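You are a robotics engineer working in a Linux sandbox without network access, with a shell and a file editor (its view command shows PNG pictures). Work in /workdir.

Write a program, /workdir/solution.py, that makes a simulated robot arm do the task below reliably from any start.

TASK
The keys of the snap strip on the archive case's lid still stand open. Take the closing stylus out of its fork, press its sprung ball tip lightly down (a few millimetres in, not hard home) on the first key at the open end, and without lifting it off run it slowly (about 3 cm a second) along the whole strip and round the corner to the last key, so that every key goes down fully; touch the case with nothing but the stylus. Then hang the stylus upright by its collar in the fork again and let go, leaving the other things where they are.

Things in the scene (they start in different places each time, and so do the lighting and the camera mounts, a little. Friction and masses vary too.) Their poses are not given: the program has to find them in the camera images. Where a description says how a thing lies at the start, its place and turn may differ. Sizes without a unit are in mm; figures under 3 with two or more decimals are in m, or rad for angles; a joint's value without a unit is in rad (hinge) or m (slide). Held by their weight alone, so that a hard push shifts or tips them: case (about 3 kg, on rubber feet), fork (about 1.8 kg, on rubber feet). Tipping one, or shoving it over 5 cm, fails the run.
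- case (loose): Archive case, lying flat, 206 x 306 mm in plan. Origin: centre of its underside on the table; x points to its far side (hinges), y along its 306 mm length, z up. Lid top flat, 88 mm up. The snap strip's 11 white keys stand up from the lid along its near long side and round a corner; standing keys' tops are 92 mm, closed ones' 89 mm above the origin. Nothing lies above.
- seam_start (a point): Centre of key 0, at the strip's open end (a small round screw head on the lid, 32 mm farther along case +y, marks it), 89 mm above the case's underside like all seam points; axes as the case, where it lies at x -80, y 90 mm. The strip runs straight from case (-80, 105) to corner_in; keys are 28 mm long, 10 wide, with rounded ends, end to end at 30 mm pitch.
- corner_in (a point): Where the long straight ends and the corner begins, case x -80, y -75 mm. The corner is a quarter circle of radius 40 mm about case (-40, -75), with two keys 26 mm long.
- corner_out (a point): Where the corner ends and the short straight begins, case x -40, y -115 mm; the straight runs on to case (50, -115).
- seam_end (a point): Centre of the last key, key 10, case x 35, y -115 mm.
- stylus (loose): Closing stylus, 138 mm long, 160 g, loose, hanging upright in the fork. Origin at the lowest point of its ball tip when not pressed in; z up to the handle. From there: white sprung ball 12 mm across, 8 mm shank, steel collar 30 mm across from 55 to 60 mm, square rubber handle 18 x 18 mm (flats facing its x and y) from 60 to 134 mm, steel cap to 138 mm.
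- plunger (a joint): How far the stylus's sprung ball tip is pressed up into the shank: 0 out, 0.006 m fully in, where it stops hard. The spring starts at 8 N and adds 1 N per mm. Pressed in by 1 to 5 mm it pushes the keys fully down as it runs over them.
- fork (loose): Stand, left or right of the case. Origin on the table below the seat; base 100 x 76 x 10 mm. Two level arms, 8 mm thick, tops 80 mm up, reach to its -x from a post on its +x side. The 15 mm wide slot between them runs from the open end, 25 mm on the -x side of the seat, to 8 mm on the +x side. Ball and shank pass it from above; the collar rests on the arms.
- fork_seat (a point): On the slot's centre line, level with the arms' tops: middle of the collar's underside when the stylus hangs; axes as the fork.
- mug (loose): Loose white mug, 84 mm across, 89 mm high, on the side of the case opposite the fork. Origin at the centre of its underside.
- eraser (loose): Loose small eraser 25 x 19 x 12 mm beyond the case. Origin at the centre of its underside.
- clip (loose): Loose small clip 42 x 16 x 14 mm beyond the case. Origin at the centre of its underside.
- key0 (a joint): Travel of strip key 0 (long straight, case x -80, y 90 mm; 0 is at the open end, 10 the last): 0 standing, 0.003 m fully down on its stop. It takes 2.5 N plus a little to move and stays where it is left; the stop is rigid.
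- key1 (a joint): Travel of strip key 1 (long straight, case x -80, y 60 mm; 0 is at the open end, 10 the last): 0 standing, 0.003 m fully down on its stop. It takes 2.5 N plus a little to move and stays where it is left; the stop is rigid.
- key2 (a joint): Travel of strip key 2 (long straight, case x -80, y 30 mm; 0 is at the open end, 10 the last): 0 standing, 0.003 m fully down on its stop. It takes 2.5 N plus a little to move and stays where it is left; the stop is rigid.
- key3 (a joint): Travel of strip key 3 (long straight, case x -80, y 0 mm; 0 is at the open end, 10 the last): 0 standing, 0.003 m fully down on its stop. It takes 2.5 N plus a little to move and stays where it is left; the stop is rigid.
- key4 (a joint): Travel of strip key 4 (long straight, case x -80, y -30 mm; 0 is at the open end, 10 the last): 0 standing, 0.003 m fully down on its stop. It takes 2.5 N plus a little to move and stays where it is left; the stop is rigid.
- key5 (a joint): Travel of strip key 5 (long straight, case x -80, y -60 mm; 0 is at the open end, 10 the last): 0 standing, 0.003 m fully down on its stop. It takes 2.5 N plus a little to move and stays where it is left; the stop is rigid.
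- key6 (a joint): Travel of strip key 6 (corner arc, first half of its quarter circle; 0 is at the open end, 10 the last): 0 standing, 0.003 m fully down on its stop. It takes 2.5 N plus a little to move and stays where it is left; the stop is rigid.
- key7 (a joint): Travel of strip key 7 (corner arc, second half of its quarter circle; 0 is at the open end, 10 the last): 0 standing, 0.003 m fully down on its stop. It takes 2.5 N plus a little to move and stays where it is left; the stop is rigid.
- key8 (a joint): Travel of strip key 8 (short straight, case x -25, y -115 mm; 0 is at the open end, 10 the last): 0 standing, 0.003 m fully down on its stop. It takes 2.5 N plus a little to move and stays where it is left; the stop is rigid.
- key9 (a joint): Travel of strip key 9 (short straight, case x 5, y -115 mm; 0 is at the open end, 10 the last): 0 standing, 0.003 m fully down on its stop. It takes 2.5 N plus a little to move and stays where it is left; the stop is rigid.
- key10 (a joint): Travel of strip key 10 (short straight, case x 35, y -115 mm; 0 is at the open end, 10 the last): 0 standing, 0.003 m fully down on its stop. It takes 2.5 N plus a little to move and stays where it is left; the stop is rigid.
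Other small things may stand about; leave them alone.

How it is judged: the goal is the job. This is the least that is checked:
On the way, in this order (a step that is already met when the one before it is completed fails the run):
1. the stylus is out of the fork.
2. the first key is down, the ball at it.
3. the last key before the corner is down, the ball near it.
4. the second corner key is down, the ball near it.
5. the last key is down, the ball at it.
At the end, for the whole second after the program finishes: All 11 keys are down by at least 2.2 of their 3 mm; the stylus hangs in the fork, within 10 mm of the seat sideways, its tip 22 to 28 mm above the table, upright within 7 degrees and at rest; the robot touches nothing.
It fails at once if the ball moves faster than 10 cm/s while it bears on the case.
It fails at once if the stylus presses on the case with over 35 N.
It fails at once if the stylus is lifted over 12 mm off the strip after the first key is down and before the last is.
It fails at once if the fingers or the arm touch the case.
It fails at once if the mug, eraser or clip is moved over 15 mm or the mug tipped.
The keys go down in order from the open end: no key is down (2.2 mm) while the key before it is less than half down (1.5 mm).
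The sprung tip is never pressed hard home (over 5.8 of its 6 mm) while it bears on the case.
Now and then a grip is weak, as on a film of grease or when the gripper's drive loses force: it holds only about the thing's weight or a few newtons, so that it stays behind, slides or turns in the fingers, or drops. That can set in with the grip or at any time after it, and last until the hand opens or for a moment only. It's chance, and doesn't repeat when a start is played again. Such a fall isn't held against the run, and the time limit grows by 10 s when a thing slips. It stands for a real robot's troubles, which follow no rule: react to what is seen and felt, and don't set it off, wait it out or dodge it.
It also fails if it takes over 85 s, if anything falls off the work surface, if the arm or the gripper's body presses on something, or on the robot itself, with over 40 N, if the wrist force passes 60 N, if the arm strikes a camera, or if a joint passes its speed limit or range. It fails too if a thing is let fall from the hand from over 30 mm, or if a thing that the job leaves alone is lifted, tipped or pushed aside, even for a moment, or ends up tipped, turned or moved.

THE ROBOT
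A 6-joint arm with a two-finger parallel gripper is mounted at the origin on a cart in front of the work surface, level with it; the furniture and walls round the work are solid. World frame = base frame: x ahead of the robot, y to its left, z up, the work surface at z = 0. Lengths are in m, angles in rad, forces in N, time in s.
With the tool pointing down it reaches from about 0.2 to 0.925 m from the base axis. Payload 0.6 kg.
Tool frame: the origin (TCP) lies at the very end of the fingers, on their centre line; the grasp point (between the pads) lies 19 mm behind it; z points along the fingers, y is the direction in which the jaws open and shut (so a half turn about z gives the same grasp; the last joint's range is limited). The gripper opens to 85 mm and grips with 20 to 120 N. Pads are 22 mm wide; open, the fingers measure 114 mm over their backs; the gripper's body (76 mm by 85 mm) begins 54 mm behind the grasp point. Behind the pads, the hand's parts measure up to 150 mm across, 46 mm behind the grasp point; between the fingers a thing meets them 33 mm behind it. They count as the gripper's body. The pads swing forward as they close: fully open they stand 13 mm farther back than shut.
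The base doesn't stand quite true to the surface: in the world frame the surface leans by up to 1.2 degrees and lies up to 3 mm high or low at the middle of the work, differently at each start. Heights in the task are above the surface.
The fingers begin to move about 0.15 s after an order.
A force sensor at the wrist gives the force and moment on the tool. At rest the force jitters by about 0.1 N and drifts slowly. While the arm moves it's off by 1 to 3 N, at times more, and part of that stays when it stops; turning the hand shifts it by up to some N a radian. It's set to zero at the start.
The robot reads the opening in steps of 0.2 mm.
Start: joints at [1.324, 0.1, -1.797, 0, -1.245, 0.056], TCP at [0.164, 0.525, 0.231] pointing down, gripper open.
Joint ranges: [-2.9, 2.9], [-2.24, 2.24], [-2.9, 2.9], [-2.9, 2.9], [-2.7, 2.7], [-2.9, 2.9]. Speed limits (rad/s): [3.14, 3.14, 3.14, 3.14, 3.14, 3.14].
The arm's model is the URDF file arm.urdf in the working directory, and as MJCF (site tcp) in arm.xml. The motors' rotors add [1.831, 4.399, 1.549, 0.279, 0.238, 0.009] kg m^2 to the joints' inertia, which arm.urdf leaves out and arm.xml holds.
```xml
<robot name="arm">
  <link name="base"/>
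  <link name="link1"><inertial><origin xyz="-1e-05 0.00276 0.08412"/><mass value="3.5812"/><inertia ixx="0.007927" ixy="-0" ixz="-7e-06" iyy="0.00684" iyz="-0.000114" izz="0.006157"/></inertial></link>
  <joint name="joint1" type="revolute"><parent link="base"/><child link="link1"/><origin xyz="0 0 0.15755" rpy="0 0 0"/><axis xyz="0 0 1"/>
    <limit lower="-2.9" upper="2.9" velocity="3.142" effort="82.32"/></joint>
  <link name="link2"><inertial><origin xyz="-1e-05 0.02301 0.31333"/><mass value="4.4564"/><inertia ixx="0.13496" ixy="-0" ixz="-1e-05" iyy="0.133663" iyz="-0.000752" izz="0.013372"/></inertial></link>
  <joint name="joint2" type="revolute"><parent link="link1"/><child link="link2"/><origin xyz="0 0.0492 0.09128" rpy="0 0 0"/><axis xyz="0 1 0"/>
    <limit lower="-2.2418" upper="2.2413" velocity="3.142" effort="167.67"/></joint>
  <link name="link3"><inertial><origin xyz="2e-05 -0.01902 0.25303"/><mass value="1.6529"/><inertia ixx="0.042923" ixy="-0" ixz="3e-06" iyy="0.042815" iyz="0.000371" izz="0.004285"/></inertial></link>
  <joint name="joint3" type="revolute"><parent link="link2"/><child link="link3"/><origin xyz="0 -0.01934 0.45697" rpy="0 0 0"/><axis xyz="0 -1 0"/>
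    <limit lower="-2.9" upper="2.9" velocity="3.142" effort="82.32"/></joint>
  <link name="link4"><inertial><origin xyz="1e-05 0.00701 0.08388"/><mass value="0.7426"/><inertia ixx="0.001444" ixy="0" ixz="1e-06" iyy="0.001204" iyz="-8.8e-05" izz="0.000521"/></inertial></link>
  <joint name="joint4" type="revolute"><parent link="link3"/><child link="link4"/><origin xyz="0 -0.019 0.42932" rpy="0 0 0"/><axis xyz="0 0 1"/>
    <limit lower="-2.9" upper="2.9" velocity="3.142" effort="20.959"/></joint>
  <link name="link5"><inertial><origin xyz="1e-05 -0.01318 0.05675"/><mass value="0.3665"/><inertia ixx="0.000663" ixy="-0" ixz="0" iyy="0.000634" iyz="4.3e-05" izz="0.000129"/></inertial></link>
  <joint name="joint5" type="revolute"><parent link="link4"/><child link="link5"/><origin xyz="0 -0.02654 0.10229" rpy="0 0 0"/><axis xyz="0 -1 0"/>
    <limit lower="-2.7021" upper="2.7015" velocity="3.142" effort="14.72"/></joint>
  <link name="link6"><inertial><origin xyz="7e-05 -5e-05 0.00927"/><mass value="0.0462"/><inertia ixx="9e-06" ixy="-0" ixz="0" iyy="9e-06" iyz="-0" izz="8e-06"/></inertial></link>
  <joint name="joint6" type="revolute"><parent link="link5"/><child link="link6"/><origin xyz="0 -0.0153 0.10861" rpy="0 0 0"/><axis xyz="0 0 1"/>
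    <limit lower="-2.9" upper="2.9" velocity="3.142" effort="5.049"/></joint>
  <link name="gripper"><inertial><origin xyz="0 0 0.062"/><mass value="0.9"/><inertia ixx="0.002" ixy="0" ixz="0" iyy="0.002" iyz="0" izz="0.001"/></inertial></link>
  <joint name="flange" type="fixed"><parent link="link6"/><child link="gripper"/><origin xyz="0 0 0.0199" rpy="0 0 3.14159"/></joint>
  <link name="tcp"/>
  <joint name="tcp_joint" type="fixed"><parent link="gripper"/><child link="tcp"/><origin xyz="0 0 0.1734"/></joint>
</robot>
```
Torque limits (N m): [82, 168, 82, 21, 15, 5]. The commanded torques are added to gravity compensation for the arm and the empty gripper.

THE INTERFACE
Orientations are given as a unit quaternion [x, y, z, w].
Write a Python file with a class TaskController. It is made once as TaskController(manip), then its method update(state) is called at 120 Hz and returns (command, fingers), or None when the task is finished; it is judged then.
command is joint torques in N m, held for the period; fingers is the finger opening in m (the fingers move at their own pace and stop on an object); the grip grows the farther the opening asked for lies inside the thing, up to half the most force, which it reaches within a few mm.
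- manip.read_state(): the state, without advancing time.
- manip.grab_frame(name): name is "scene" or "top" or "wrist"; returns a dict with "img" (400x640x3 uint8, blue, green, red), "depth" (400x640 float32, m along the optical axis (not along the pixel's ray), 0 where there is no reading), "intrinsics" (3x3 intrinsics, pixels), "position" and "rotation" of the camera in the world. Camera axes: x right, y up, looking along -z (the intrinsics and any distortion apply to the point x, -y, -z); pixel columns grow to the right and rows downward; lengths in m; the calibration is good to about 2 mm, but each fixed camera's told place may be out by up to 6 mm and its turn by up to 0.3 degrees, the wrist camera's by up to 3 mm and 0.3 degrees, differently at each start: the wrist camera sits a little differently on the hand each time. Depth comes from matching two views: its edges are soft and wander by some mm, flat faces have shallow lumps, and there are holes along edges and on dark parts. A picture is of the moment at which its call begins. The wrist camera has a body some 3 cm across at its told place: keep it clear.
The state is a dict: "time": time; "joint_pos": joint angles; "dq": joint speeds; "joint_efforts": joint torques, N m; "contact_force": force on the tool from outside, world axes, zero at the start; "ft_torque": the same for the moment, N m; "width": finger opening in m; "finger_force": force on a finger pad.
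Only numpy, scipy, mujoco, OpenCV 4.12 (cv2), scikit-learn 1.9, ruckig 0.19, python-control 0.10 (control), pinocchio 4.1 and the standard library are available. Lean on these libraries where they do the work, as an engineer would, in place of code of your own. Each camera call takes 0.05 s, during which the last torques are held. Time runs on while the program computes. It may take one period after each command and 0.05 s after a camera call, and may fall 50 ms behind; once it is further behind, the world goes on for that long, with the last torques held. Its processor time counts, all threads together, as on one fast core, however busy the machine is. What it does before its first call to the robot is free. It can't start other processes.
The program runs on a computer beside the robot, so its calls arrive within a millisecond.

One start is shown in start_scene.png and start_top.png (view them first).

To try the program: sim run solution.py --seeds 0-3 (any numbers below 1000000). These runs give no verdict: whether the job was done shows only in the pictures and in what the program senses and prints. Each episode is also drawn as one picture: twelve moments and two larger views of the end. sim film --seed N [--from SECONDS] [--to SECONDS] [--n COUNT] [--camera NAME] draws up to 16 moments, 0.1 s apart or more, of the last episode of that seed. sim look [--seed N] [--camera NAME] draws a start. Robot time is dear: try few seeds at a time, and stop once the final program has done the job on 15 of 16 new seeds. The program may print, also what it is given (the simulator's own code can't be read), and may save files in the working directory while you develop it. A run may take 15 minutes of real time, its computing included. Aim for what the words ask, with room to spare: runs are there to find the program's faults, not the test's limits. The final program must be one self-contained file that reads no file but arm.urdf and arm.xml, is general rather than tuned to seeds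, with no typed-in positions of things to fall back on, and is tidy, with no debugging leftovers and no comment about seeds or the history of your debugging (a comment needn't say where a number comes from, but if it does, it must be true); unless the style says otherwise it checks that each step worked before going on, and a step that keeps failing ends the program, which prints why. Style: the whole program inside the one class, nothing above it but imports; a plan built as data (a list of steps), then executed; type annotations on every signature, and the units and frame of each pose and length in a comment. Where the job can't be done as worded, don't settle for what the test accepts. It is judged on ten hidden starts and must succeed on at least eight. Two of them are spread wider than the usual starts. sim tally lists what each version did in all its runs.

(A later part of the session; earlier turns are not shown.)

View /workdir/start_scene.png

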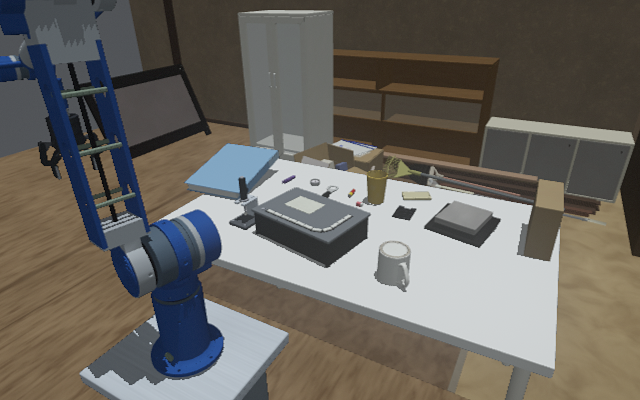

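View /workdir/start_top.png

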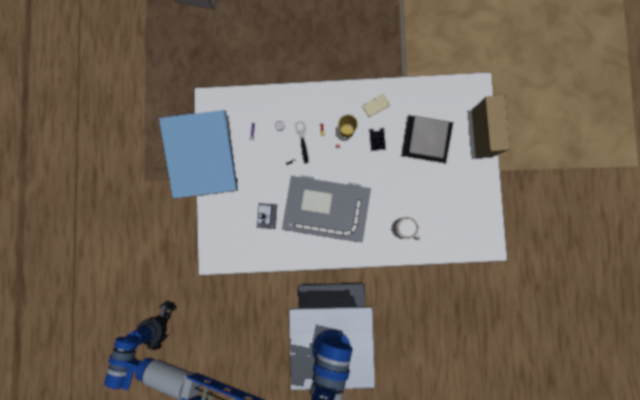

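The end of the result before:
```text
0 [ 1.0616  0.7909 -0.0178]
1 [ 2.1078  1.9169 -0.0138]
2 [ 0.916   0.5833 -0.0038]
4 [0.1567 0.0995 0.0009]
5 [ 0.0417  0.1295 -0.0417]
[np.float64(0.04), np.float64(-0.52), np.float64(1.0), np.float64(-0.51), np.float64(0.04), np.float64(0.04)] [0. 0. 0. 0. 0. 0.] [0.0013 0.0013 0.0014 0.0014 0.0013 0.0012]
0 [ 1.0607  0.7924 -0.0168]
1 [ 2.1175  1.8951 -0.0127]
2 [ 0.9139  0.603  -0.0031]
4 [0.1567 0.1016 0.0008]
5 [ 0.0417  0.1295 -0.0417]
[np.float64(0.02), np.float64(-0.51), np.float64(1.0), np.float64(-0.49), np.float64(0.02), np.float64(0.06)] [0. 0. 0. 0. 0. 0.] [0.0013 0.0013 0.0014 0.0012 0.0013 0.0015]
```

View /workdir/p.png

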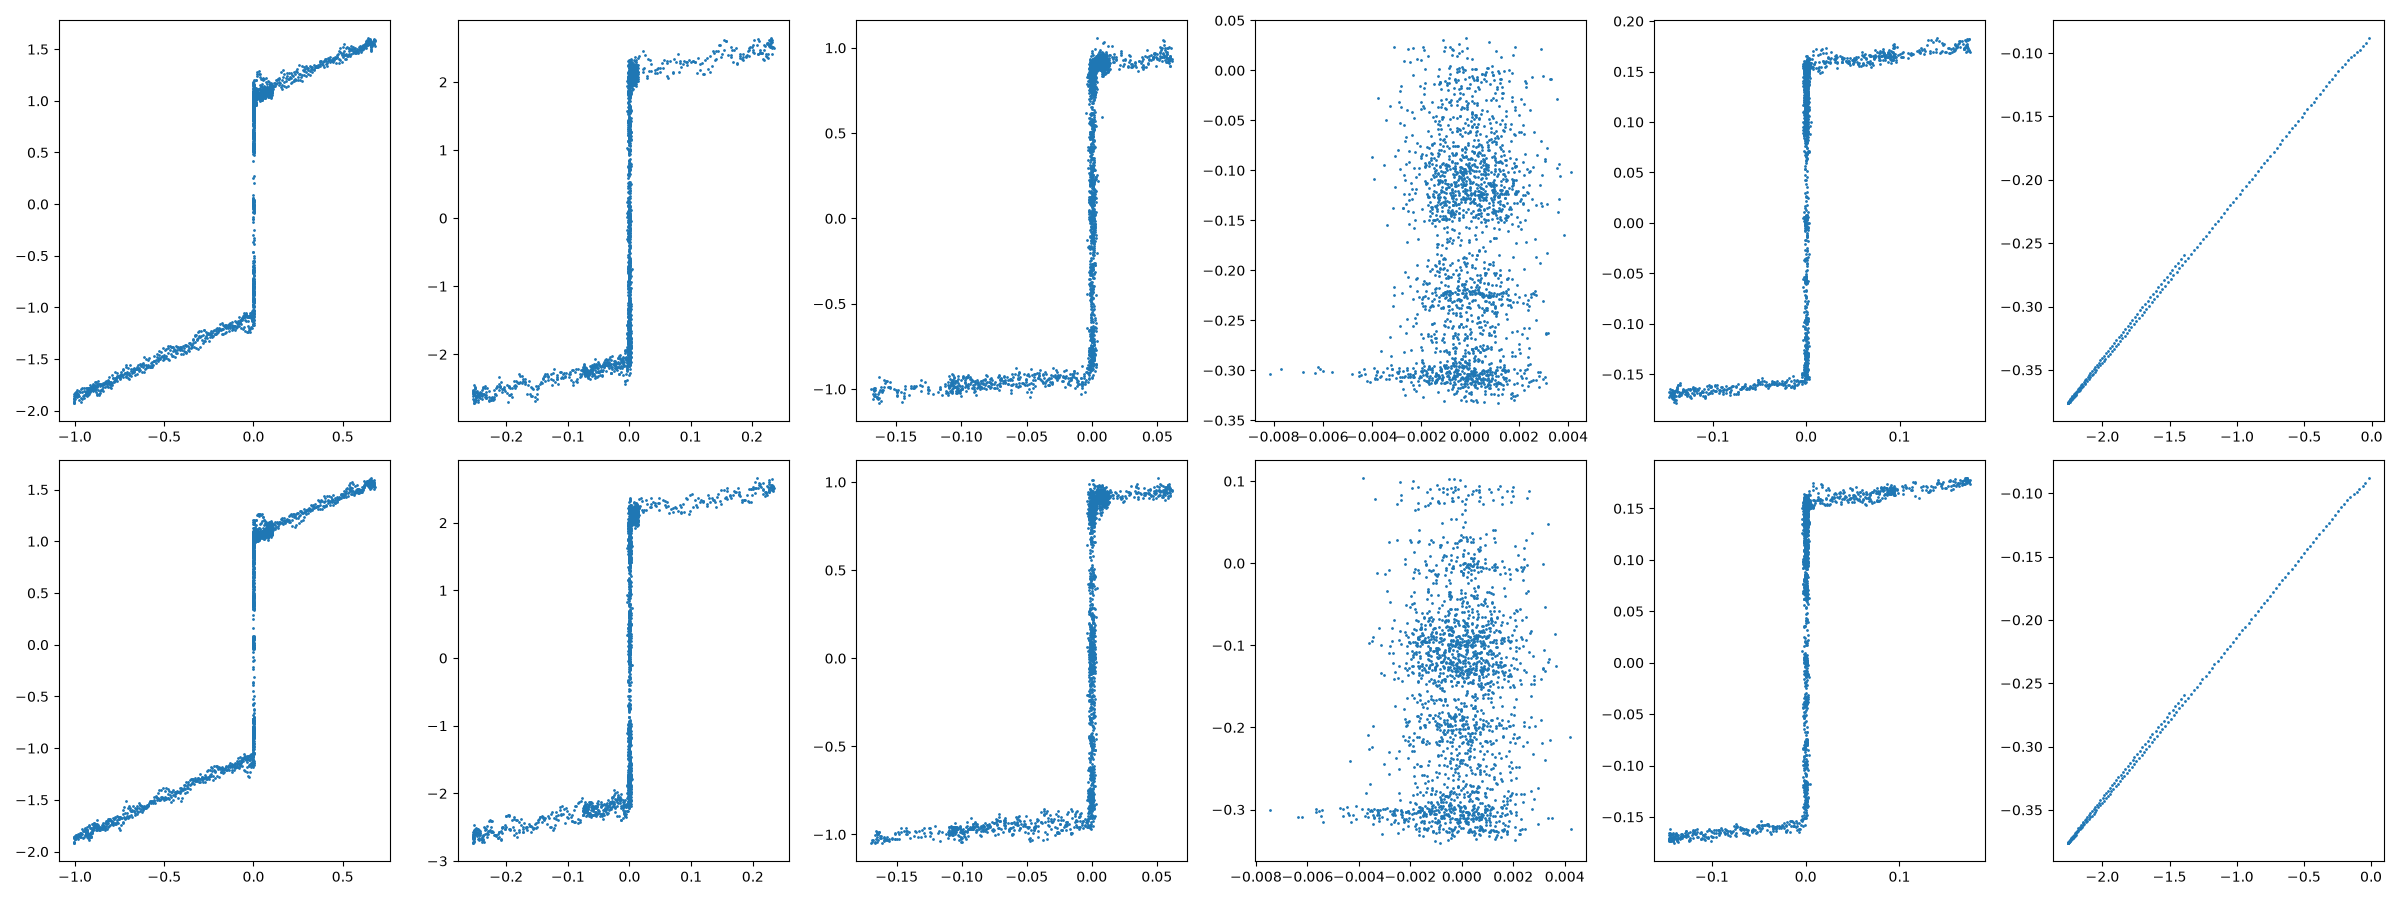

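```bash
cd /workdir; cat > dev/core.py <<'E'
from typing import Any, Callable, Generator, Iterator, Optional

import cv2
import mujoco
import numpy as np
from scipy.optimize import least_squares
from scipy.spatial.transform import Rotation


class TaskController:
    class Setback(Exception):
        """A step's check failed."""

    DT = 1 / 120
    COULOMB = np.array([1.06, 2.11, 0.92, 0.30, 0.157, 0.08])
    VISCOUS = np.array([0.8, 1.9, 0.6, 0.15, 0.1, 0.13])
    BANDWIDTH = np.array([38.0, 38.0, 42.0, 48.0, 48.0, 45.0])
    TORQUE_LIMIT = np.array([82.0, 168.0, 82.0, 21.0, 15.0, 5.0])
    DOWN = np.diag([1.0, -1.0, -1.0, 1.0])
    LID = 0.088

    def __init__(self, manip):
        self.manip = manip
        self.model = mujoco.MjModel.from_xml_path("arm.xml")
        self.model.opt.gravity[:] = 0
        self.data = mujoco.MjData(self.model)
        self.q_ref = None
        self.dq_ref = np.zeros(6); self.ddq_ref = np.zeros(6); self.integral = np.zeros(6)
        self.load = np.zeros(3); self.resting = False; self.fingers = 0.085
        self.camera_fix = np.eye(4)
        self.program = self.execute()

    def update(self, state):
        self.state = state
        if self.q_ref is None:
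            self.q_ref = np.array(state["joint_pos"])
        try:
            next(self.program)
        except StopIteration:
            return None
        return self.servo(), self.fingers

    @staticmethod
    def pose(xyz=(0, 0, 0), rotvec=(0, 0, 0)):
        T = np.eye(4); T[:3, :3] = Rotation.from_rotvec(rotvec).as_matrix(); T[:3, 3] = xyz
        return T

    @staticmethod
    def apply(T, p):
        return np.asarray(p) @ T[:3, :3].T + T[:3, 3]

    def kinematics(self, q):
        self.data.qpos[:] = q
        mujoco.mj_kinematics(self.model, self.data); mujoco.mj_comPos(self.model, self.data)
        J = np.zeros((6, 6)); mujoco.mj_jacSite(self.model, self.data, J[:3], J[3:], 0)
        T = np.eye(4); T[:3, :3] = self.data.site_xmat[0].reshape(3, 3); T[:3, 3] = self.data.site_xpos[0]
        return T, J

    def solve(self, goal, q):
        for _ in range(60):
            T, J = self.kinematics(q)
            e = np.r_[goal[:3, 3] - T[:3, 3], cv2.Rodrigues(goal[:3, :3] @ T[:3, :3].T)[0].ravel()]
            step = np.linalg.solve(J.T @ J + 1e-6 * np.eye(6), J.T @ e)
            q = q + step / max(1, np.abs(step).max() / 0.3)
            if np.abs(e).max() < 1e-4:
                return q
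        raise self.Setback("unreachable")

    def servo(self):
        q, dq = np.array(self.state["joint_pos"]), np.array(self.state["dq"])
        torque = -self.kinematics(q)[1][:3].T @ self.load
        if self.resting:
            return torque
        w = self.BANDWIDTH; e = self.q_ref - self.dq_ref * self.DT - q
        self.integral = np.clip(self.integral + 4 * e * self.DT, -0.004, 0.004)
        self.data.qvel[:] = self.dq_ref
        mujoco.mj_forward(self.model, self.data)
        inertial = np.zeros(6)
        mujoco.mj_mulM(self.model, self.data, inertial, self.ddq_ref + w * w * (e + self.integral) + 1.6 * w * (self.dq_ref - self.ddq_ref*self.DT/2 - dq))
        torque += inertial + self.data.qfrc_bias + 0.9 * self.COULOMB * np.tanh(self.dq_ref / 0.004) + self.VISCOUS * self.dq_ref
        return np.clip(torque, -self.TORQUE_LIMIT, self.TORQUE_LIMIT)

    def command(self, q):
        dq = (q - self.q_ref) / self.DT
        self.ddq_ref = np.clip((dq - self.dq_ref) / self.DT, -15, 15)
        self.q_ref, self.dq_ref = q, dq

    def wait(self, t):
        for _ in range(round(t / self.DT)):
            self.command(self.q_ref); yield

    def swing(self, goal):
        q0 = self.q_ref; q1 = self.solve(goal, q0)
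        d = np.abs(q1 - q0); n = int(max(0.5, (1.9 * d / [1.2,1.2,1.2,2,2,2.2]).max(), np.sqrt(5.8 * d[:3].max() / 2.5)) / self.DT)
        for u in np.arange(1, n + 1) / n:
            self.command(q0 + (q1 - q0) * u**3 * (10 - 15 * u + 6 * u * u)); yield

    def look(self, name="wrist"):
        yield from self.wait(0.15)
        self.resting = True
        yield
        f = self.manip.grab_frame(name)
        cam = np.eye(4); cam[:3, :3] = Rotation.from_quat(f["rotation"]).as_matrix() @ np.diag([1, -1, -1]); cam[:3, 3] = f["position"]
        f["pose"] = cam; f["tcp"] = self.kinematics(self.state["joint_pos"])[0]; f["name"] = name
        self.resting = False
        return f

    def cloud(self, f, step=1):
        K = f["intrinsics"]; v, u = np.mgrid[:400:step, :640:step]; d = f["depth"][::step, ::step]
        p = np.stack([(u - K[0, 2]) / K[0, 0] * d, (v - K[1, 2]) / K[1, 1] * d, d], -1)[d > 0]
        return self.apply(f["pose"], p)

    def fit_surface(self, p):
        p = p[(np.abs(p[:, 2]) < 0.03) & (p[:, 0] > 0.25)]
        A = np.c_[p[:, :2], np.ones(len(p))]; keep = np.ones(len(p), bool)
        for band in (0.012, 0.006, 0.004, 0.003, 0.003):
            c = np.linalg.lstsq(A[keep], p[keep, 2], rcond=None)[0]; keep = np.abs(p[:, 2] - A @ c) < band
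        return self.pose((0, 0, c[2]), (c[1], -c[0], 0))

    def survey(self, f):
        p = self.cloud(f); table = self.fit_surface(p[::5]); p = self.apply(np.linalg.inv(table), p)
        cell = 0.005; o = np.array([0.2, -0.8])
        ij = np.floor((p[:, :2] - o) / cell).astype(int); ok = (ij >= 0).all(1) & (ij < (200, 320)).all(1)
        H = np.zeros((200, 320), np.float32); np.maximum.at(H, tuple(ij[ok].T), p[ok, 2])
        lid = cv2.morphologyEx(np.uint8(np.abs(H - self.LID) < 0.012), cv2.MORPH_CLOSE, np.ones((3, 3)))
        lid = cv2.morphologyEx(lid, cv2.MORPH_OPEN, np.ones((9, 9)))
        n, lab = cv2.connectedComponents(lid); best = []
        for k in range(1, n):
            c, (a, b), ang = cv2.minAreaRect(np.float32((np.argwhere(lab == k) + 0.5) * cell + o))
            ang = np.radians(ang + (90 if a > b else 0))
            best.append((abs(min(a, b) - 0.206) + abs(max(a, b) - 0.306), c, (ang + np.pi / 2) % np.pi - np.pi / 2))
        err, c, yaw = min(best); case = table @ self.pose((*c, 0), (0, 0, yaw))
        n, lab = cv2.connectedComponents(cv2.morphologyEx(np.uint8(H > 0.055), cv2.MORPH_CLOSE, np.ones((2, 2)))); cand = []
        for k in range(1, n):
            m = lab == k; top = H[m].max()
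            xy = (np.argwhere(m & (H > top - 0.03)).mean(0) + 0.5) * cell + o
            w = self.apply(table, (*xy, 0)); loc = self.apply(np.linalg.inv(case), w)
            if 20 < m.sum() < 300 and abs(loc[1]) > 0.16: cand.append((abs(top - 0.163), w, m.sum()))
        cand.sort(key=lambda c: c[0]); print(err, c, yaw, cand)
        return table, case, cand[0][1]

    def execute(self):
        import pickle, time
        fr = []
        f = yield from self.look("top"); fr.append(f)
        table, case, st = self.survey(f)
        for T in (case @ self.pose((-0.015, -0.06, 0.25), (0, 0, np.pi / 2)) @ self.DOWN, case @ self.pose((-0.065, -0.01, 0.25)) @ self.DOWN,
                  self.pose(st) @ self.pose((-0.067, 0.0066, 0.215)) @ self.DOWN):
            yield from self.swing(T); f = yield from self.look(); fr.append(f); print(self.state['time'], (self.q_ref-self.state['joint_pos']).round(5))
        pickle.dump((fr, table, case, st), open('data/v_%d.pkl' % (time.time() * 1000 % 1e9), 'wb'))
E
sim run dev/core.py --seeds 3-6; cat > dev/a4.py <<'E'
import pickle,glob,numpy as np,cv2
rows=[]
for fn in sorted(glob.glob('data/v_*')):
    fr=pickle.load(open(fn,'rb'))[0]; d=fr[3]['depth']
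    dv=cv2.applyColorMap(np.uint8(np.clip((d-.18)/(.19),0,1)*255),cv2.COLORMAP_TURBO); dv[d==0]=0
    z=lambda i:cv2.resize(i[25:185,220:420],(500,400),interpolation=cv2.INTER_CUBIC)
    rows.append(np.hstack([fr[1]['img'],fr[2]['img'],z(fr[3]['img']),z(dv)]))
cv2.imwrite('m0.png',np.vstack(rows))
E
python dev/a4.py
```

View /workdir/m0.png

```text
seed 3: ran (6.95 s)
  peaks (forces smoothed over 0.04 s; joint_speed as a share of its limit): {'wrist_N': 1.45, 'joint_speed': 0.65}
  printed:
    0.014240598201751692 (0.5680736303329468, 0.05003863573074341) -0.05708073006615866 [(np.float32(0.004427165), array([ 0.53804945, -0.38313119, -0.00203209]), np.int64(102)), (np.float32(0.068343565), array([ 0.45073736,  0.31741954, -0.00254812]), np.int64(251)), (np.float32(0.25033772), array([ 0.20412995,  0.5136081 , -0.00652932]), np.int64(60))]
    2.4 [-3.0e-05 -9.0e-05 -5.0e-05 -4.0e-05 -3.0e-05 -8.6e-04]
    4.0583 [ 4.00e-05 -6.00e-05 -8.00e-05 -7.00e-05  5.00e-05  1.69e-03]
    5.6 [-6.00e-05  6.00e-05  4.00e-05  4.00e-05  7.00e-05 -1.05e-03]
seed 4: ran (6.99 s)
  peaks (forces smoothed over 0.04 s; joint_speed as a share of its limit): {'wrist_N': 1.2, 'joint_speed': 0.65}
  printed:
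    0.004903799295425421 (0.5629766583442688, -0.0644494891166687) -0.15499690754899298 [(np.float32(0.0016206801), array([ 0.45745961, -0.2966771 ,  0.00089114]), np.int64(99)), (np.float32(0.06452401), array([ 0.5249973 ,  0.27004409, -0.0022252 ]), np.int64(254)), (np.float32(0.17990328), array([0.21396333, 0.50999053, 0.00140218]), np.int64(37))]
    2.7083 [-5.0e-05  3.0e-05  7.0e-05 -4.0e-05 -1.0e-04 -6.8e-04]
    4.35 [ 3.00e-05 -4.00e-05 -5.00e-05  4.00e-05  6.00e-05  1.68e-03]
    5.6417 [-1.0e-04 -1.1e-04 -6.0e-05  1.6e-04  6.0e-05 -1.2e-03]
seed 5: ran (7.47 s)
  peaks (forces smoothed over 0.04 s; joint_speed as a share of its limit): {'wrist_N': 1.15, 'joint_speed': 0.65}
  printed:
    0.005015125393867476 (0.5078555941581726, -0.09644778072834015) -0.08090403759746323 [(np.float32(0.003634721), array([ 0.46841191,  0.27474069, -0.00339076]), np.int64(99)), (np.float32(0.06781713), array([ 0.4451703 , -0.40597946, -0.01463349]), np.int64(225)), (np.float32(0.17867167), array([0.22083933, 0.51576524, 0.00096314]), np.int64(46))]
    2.875 [-8.0e-05 -1.0e-04 -1.0e-04  1.2e-04 -0.0e+00 -7.1e-04]
    4.5083 [ 8.00e-05 -4.00e-05 -9.00e-05 -0.00e+00 -2.00e-05  1.73e-03]
    6.1167 [ 1.0e-04  2.0e-05  8.0e-05 -1.7e-04  9.0e-05  9.1e-04]
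seed 6: ran (7.32 s)
  peaks (forces smoothed over 0.04 s; joint_speed as a share of its limit): {'wrist_N': 1.25, 'joint_speed': 0.65}
  printed:
    0.006382441043853743 (0.5173755288124084, -0.03988689184188843) 0.04758306121990641 [(np.float32(0.00204809), array([0.43068052, 0.36928696, 0.00747418]), np.int64(98)), (np.float32(0.06559875), array([ 0.50680158, -0.27560451,  0.00620237]), np.int64(233)), (np.float32(0.1773778), array([0.21442859, 0.50444503, 0.01028961]), np.int64(42))]
    2.675 [-6.0e-05 -9.0e-05 -9.0e-05 -2.0e-05 -6.0e-05 -7.9e-04]
    4.3083 [ 1.00e-04 -7.00e-05 -5.00e-05  1.00e-05 -4.00e-05  1.71e-03]
    5.9667 [ 5.00e-05  7.00e-05  7.00e-05 -1.00e-05  6.00e-05  1.02e-03]
seed 3 drawn, picture: /workdir/pics/film_6_3.png
seed 4 drawn, picture: /workdir/pics/film_6_4.png
seed 5 drawn, picture: /workdir/pics/film_6_5.png
seed 6 drawn, picture: /workdir/pics/film_6_6.png
4 run
```

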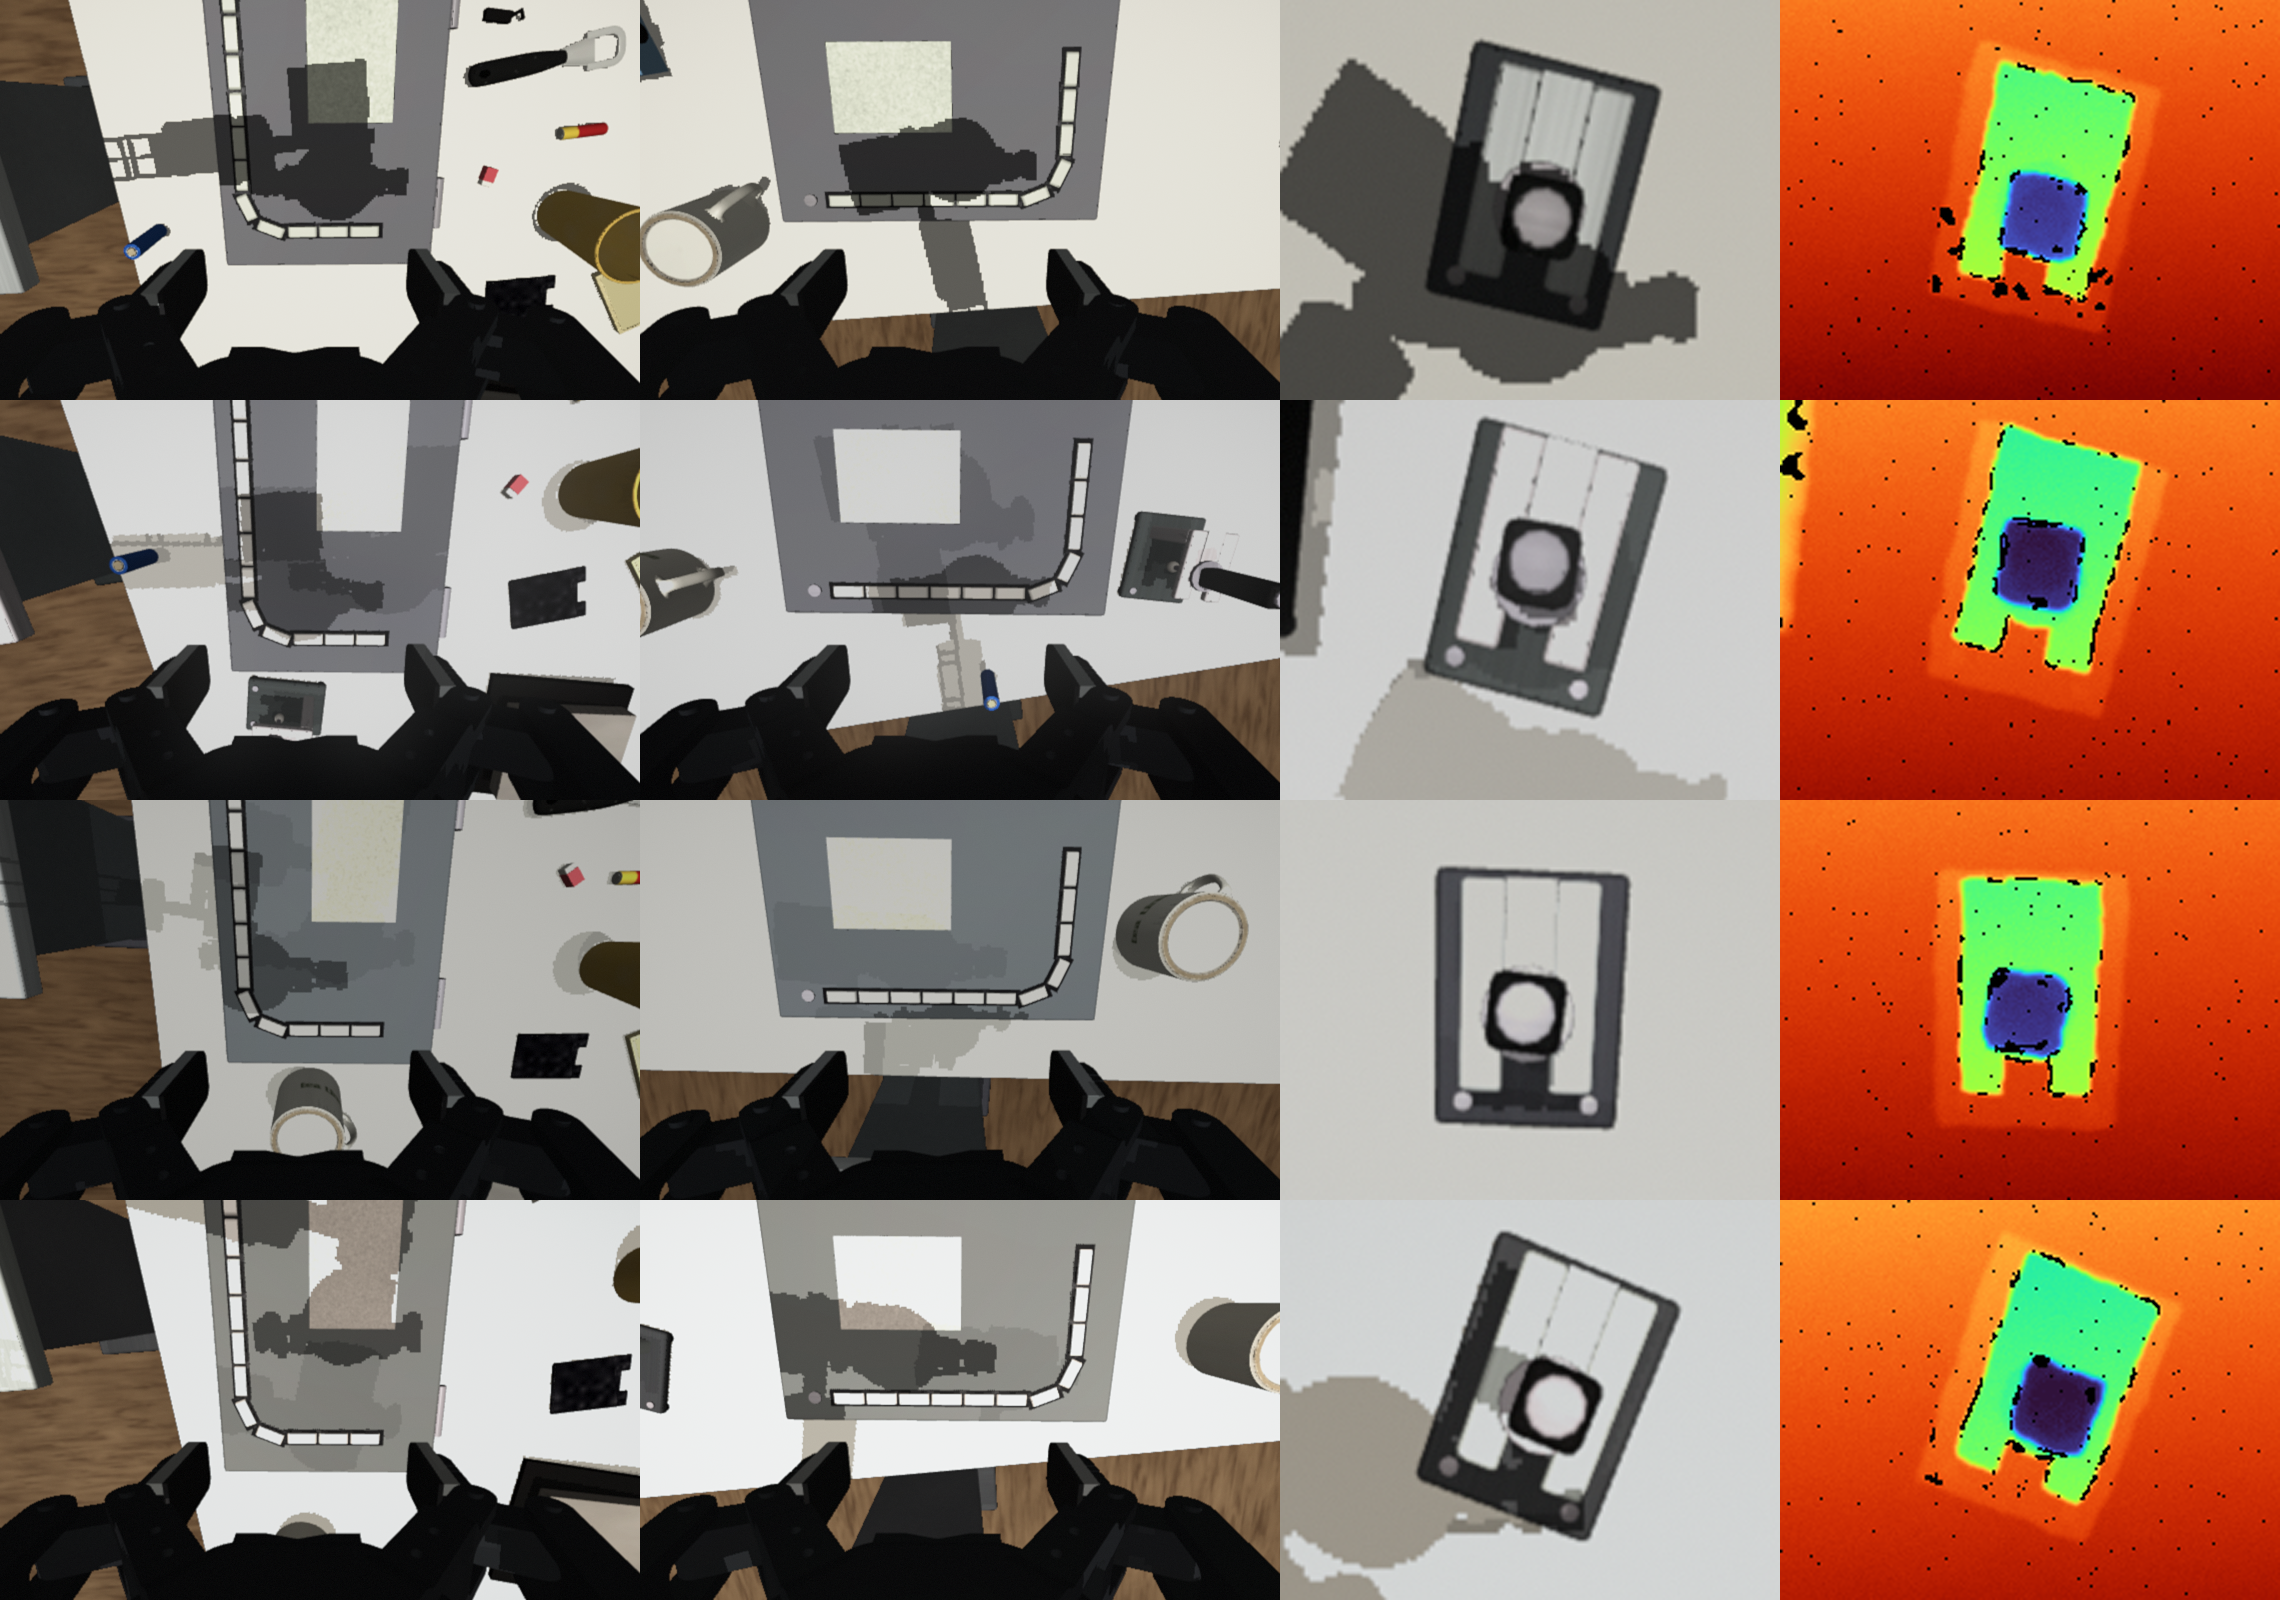

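```bash
cd /workdir; cat > dev/vis.py <<'E'
import sys; sys.path.insert(0,'dev')
from core import *
import pickle,glob,time
class V(TaskController):
    KEYS=[(-0.08,0.09-0.03*i,-np.pi/2) for i in range(6)]+[(-0.025+0.03*i,-0.115,0) for i in range(3)]
    def sample(self, f, pts):
        c=self.apply(np.linalg.inv(f['pose']),pts.reshape(-1,3))@f['intrinsics'].T
        uv=c[:,:2]/c[:,2:]
        from scipy.ndimage import map_coordinates
        if 'log' not in f: f['log']=np.log(f['img'].mean(2)+8)
        return map_coordinates(f['log'],uv.T[::-1],order=1,cval=np.nan).reshape(pts.shape[:-1])
    def box(self,x,y,yaw,L,W,z,n=6):
        u=np.linspace(-.35,.35,n); o=np.ones(n)
        P=np.r_[np.c_[u*L,o*W/2],np.c_[u*L,-o*W/2],np.c_[o*L/2,u*W],np.c_[-o*L/2,u*W]]
        N=np.repeat([[0,1],[0,-1],[1,0],[-1,0]],n,0); T=self.pose((x,y,z),(0,0,yaw))
        return np.c_[self.apply(T,np.c_[P,np.zeros(4*n)]),np.c_[N,np.zeros(4*n)]@T[:3,:3].T]
    def fit_outline(self,f,T,outline,reach,turn):
        P,N=outline[:,:3],outline[:,3:]
        g=np.arange(-reach,reach+1e-6,0.001); shifts=np.stack(np.meshgrid(g,g,[0]),-1).reshape(-1,1,3); best=(-9,)
        for a in turn:
            A=T@self.pose(rotvec=(0,0,a)); 
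            c=self.sample(f,self.apply(A,P+shifts-0.001*N))-self.sample(f,self.apply(A,P+shifts+0.001*N))
            s=np.nan_to_num(np.clip(c,-.5,.5)).mean(1); k=s.argmax()
            if s[k]>best[0]: best=(s[k],A@self.pose(shifts[k,0]))
        T=best[1]; t=np.linspace(-.002,.002,21)
        for _ in range(2):
            prof=self.sample(f,self.apply(T,P[:,None]+t[:,None]*N[:,None])); drop=np.clip(-np.diff(prof,axis=1),0,None)**2
            good=np.nan_to_num(prof.max(1)-prof.min(1))>0.25; good&=np.nan_to_num(drop).sum(1)>0
            off=(drop[good]@(t[1:]+t[:-1])/2)/drop[good].sum(1); p,n=P[good],N[good]
            A=np.c_[n[:,:2],p[:,0]*n[:,1]-p[:,1]*n[:,0],np.ones(len(p))]
            x=least_squares(lambda x:np.r_[A@x-off,1e-3*x],np.zeros(4),loss='soft_l1',f_scale=3e-4).x
            T=T@self.pose((*x[:2],0),(0,0,x[2]))
        self.dbg=(round(best[0],2),good.mean().round(2),(x[3]*1e3).round(2),((A@x-off).std()*1e3).round(2))
        return T
    def level(self,f,T,lidbox):
        p=self.apply(np.linalg.inv(T),self.cloud(f,3))
        on=(np.abs(p[:,0]-0.015)<.07)&(np.abs(p[:,1]-0.02)<.115)
        p[on,2]-=self.LID; p=p[(np.abs(p[:,2])<0.02)&(np.abs(p[:,:2])<.35).all(1)]
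        A=np.c_[p[:,:2],np.ones(len(p))]; keep=np.ones(len(p),bool)
        for band in (0.006,0.003,0.002,0.002):
            c=np.linalg.lstsq(A[keep],p[keep,2],rcond=None)[0]; keep=np.abs(p[:,2]-A@c)<band
        return T@self.pose((0,0,c[2]),(c[1],-c[0],0))
    def rect(self,f,T,x0,x1,y0,y1,z,res=.0004):
        X,Y=np.meshgrid(np.arange(x1,x0,-res),np.arange(y1,y0,-res),indexing='ij')
        return np.exp(self.sample(f,self.apply(T,np.stack([X,Y,X*0+z],-1))))
def show(T): return np.r_[T[:3,3]*1e3,np.degrees(Rotation.from_matrix(T[:3,:3]).as_euler('xyz'))].round(2)
if __name__=='__main__':
  np.set_printoptions(precision=3,suppress=True,linewidth=150)
  import matplotlib; matplotlib.use('Agg'); import matplotlib.pyplot as P
  s=V(None); fig,ax=P.subplots(4,3,figsize=(22,18))
  for k,fn in enumerate(sorted(glob.glob('data/v_*'))):
    fr,table,case,st=pickle.load(open(fn,'rb')); print(show(case))
    O=np.vstack([s.box(*q,0.027,0.01,0.092,3) for q in s.KEYS]); Ts=[]
    for j,f in enumerate(fr[1:3]):
        t=time.time(); T=s.level(f,case,0); T=s.fit_outline(f,T,O,0.016,np.radians([-2,-1,0,1,2])); Ts.append(T); print('  ',show(T),s.dbg,time.time()-t)
        ax[k,j].imshow(s.rect(f,T,-.11,.07,-.14,.14,.092),extent=(140,-140,-110,70),cmap='gray'); ax[k,j].plot(O[:,1]*1e3,O[:,0]*1e3,'r.',ms=2)
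        a=np.linspace(0,np.pi/2); ax[k,j].plot(-75-40*np.sin(a),-40-40*np.cos(a),'g')
    def fixed(x,f): return f['pose']@s.pose(x[:3],x[3:])@np.linalg.inv(f['pose'])
    def res(x):
        A,B=[fixed(x,f)@T for f,T in zip(fr[1:3],Ts)]
        return np.r_[(s.apply(A,(-.05,-.03,.09))-s.apply(B,(-.05,-.03,.09)))/3e-4,cv2.Rodrigues(A[:3,:3]@B[:3,:3].T)[0].ravel()/1e-3,x[:3]/.002,x[3:]/.003]
    r=least_squares(res,np.zeros(6),x_scale=1e-3); x=r.x; print('  fix',x[:3]*1e3,np.degrees(x[3:]),r.fun[:6])
    case=fixed(x,fr[2])@Ts[1]; f=fr[3]; f['pose']=f['pose']@s.pose(x[:3],x[3:])
    p=s.apply(np.linalg.inv(case),s.cloud(f)); c=s.apply(np.linalg.inv(case),st); p=p[np.linalg.norm(p[:,:2]-c[:2],axis=1)<.08]
    cap=p[abs(p[:,2]-.161)<.008]; c=np.median(cap,0); print('  cap',c*1e3,len(cap))
    arms=p[(abs(p[:,2]-.08)<.005)&(np.linalg.norm(p[:,:2]-c[:2],axis=1)<.06)]; d=arms[:,:2].mean(0)-c[:2]; yaw=np.arctan2(d[1],d[0]); print('  arms',np.median(arms[:,2]),d,np.degrees(yaw))
    F0=case@s.pose((*c[:2],0),(0,0,yaw)); O=s.box(0.01,0,0,.1,.076,.01,12); O[:,3:]*=-1
    F=s.fit_outline(f,F0,O,0.012,np.radians(np.arange(-14,15,2))); print('  fork',show(np.linalg.inv(F0)@F),s.dbg)
    a=np.linspace(0,2*np.pi,32,endpoint=False); n=np.c_[np.cos(a),np.sin(a),a*0]
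    C=s.fit_outline(f,F0,np.c_[n*.0075+(0,0,.163),n],.004,[0]); print('  cap',show(np.linalg.inv(F0)@C)[:2],show(np.linalg.inv(F)@C)[:2],s.dbg)
    ax[k,2].imshow(s.rect(f,F,-.06,.08,-.06,.06,.08),extent=(60,-60,-60,80),cmap='gray'); ax[k,2].grid()
  P.tight_layout(); P.savefig('p.png')
E
python dev/vis.py
```

View /workdir/p.png

```text
[567.99  50.03  -0.9    0.14  -0.98  -3.27]
   [564.63  55.71  -1.68   0.28  -0.96  -2.89] (np.float64(0.46), np.float64(0.94), np.float64(0.45), np.float64(0.29)) 0.10462689399719238
   [565.42  56.43  -1.58   0.53  -1.01  -2.91] (np.float64(0.48), np.float64(1.0), np.float64(0.52), np.float64(0.37)) 0.09023571014404297
  fix [-0.195  0.605  0.166] [0.095 0.134 0.037] [-0.014  0.032 -0.018 -0.264  0.043  0.424]
  cap [  -5.358 -440.426  162.004] 778
  arms 0.08015233540279404 [ 0.015 -0.002] -7.952051781325941
  fork [-5.39  0.3   0.    0.    0.   -2.51] (np.float64(0.49), np.float64(1.0), np.float64(0.66), np.float64(0.11))
  cap [-0.25  0.11] [5.15 0.03] (np.float64(0.46), np.float64(1.0), np.float64(-0.67), np.float64(0.09))
[562.92 -64.46  -1.52  -0.34   0.79  -8.88]
   [566.86 -66.64   1.39  -0.45   0.7   -9.48] (np.float64(0.46), np.float64(0.94), np.float64(0.46), np.float64(0.38)) 0.09197545051574707
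   [567.81 -66.57   1.37  -0.26   0.78  -9.47] (np.float64(0.46), np.float64(1.0), np.float64(0.46), np.float64(0.41)) 0.08642029762268066
  fix [0.192 1.193 0.327] [0.129 0.054 0.013] [-0.047  0.047  0.02  -0.235 -0.092 -0.078]
  cap [ -65.108 -245.415  161.68 ] 841
  arms 0.07994837709319214 [ 0.014 -0.001] -5.202042297201426
  fork [-4.51  0.29  0.    0.    0.   -0.11] (np.float64(0.44), np.float64(0.92), np.float64(0.6), np.float64(0.12))
  cap [0.41 0.33] [4.92 0.05] (np.float64(0.4), np.float64(1.0), np.float64(-0.84), np.float64(0.09))
[517.33 -39.89   6.18   0.06   0.73   2.73]
   [516.28 -33.62   4.19   0.13   0.95   2.05] (np.float64(0.47), np.float64(0.94), np.float64(0.54), np.float64(0.16)) 0.08751964569091797
   [515.75 -33.38   4.22   0.32   0.9    2.06] (np.float64(0.49), np.float64(1.0), np.float64(0.55), np.float64(0.17)) 0.08565235137939453
  fix [-0.898  0.09   0.025] [0.068 0.107 0.031] [ 0.03   0.039  0.151 -0.211  0.045 -0.23 ]
  cap [-75.38  408.866 162.613] 761
  arms 0.08031011803343945 [ 0.014 -0.001] -5.085578438122026
  fork [-5.29  0.12  0.    0.    0.    0.92] (np.float64(0.5), np.float64(1.0), np.float64(0.49), np.float64(0.13))
  cap [0.   0.23] [5.29 0.02] (np.float64(0.45), np.float64(1.0), np.float64(-0.56), np.float64(0.06))
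[507.85 -96.43  -9.6    0.94   0.16  -4.63]
   [506.1  -95.6   -2.44   0.93   0.1   -5.1 ] (np.float64(0.45), np.float64(0.94), np.float64(0.42), np.float64(0.48)) 0.08310198783874512
   [507.39 -98.89  -2.51   0.96   0.18  -5.11] (np.float64(0.46), np.float64(1.0), np.float64(0.48), np.float64(0.54)) 0.08807373046875
  fix [-0.631  2.532  0.693] [ 0.042 -0.025 -0.008] [-0.065  0.128  0.021 -0.145 -0.134  0.202]
  cap [-73.535 366.978 161.046] 820
  arms 0.07964592873510701 [ 0.015 -0.003] -11.337806079461595
  fork [-4.74  0.49  0.    0.    0.   -4.58] (np.float64(0.49), np.float64(1.0), np.float64(0.85), np.float64(0.13))
  cap [0.26 0.09] [ 5.01 -0.  ] (np.float64(0.29), np.float64(1.0), np.float64(-0.69), np.float64(0.06))
```

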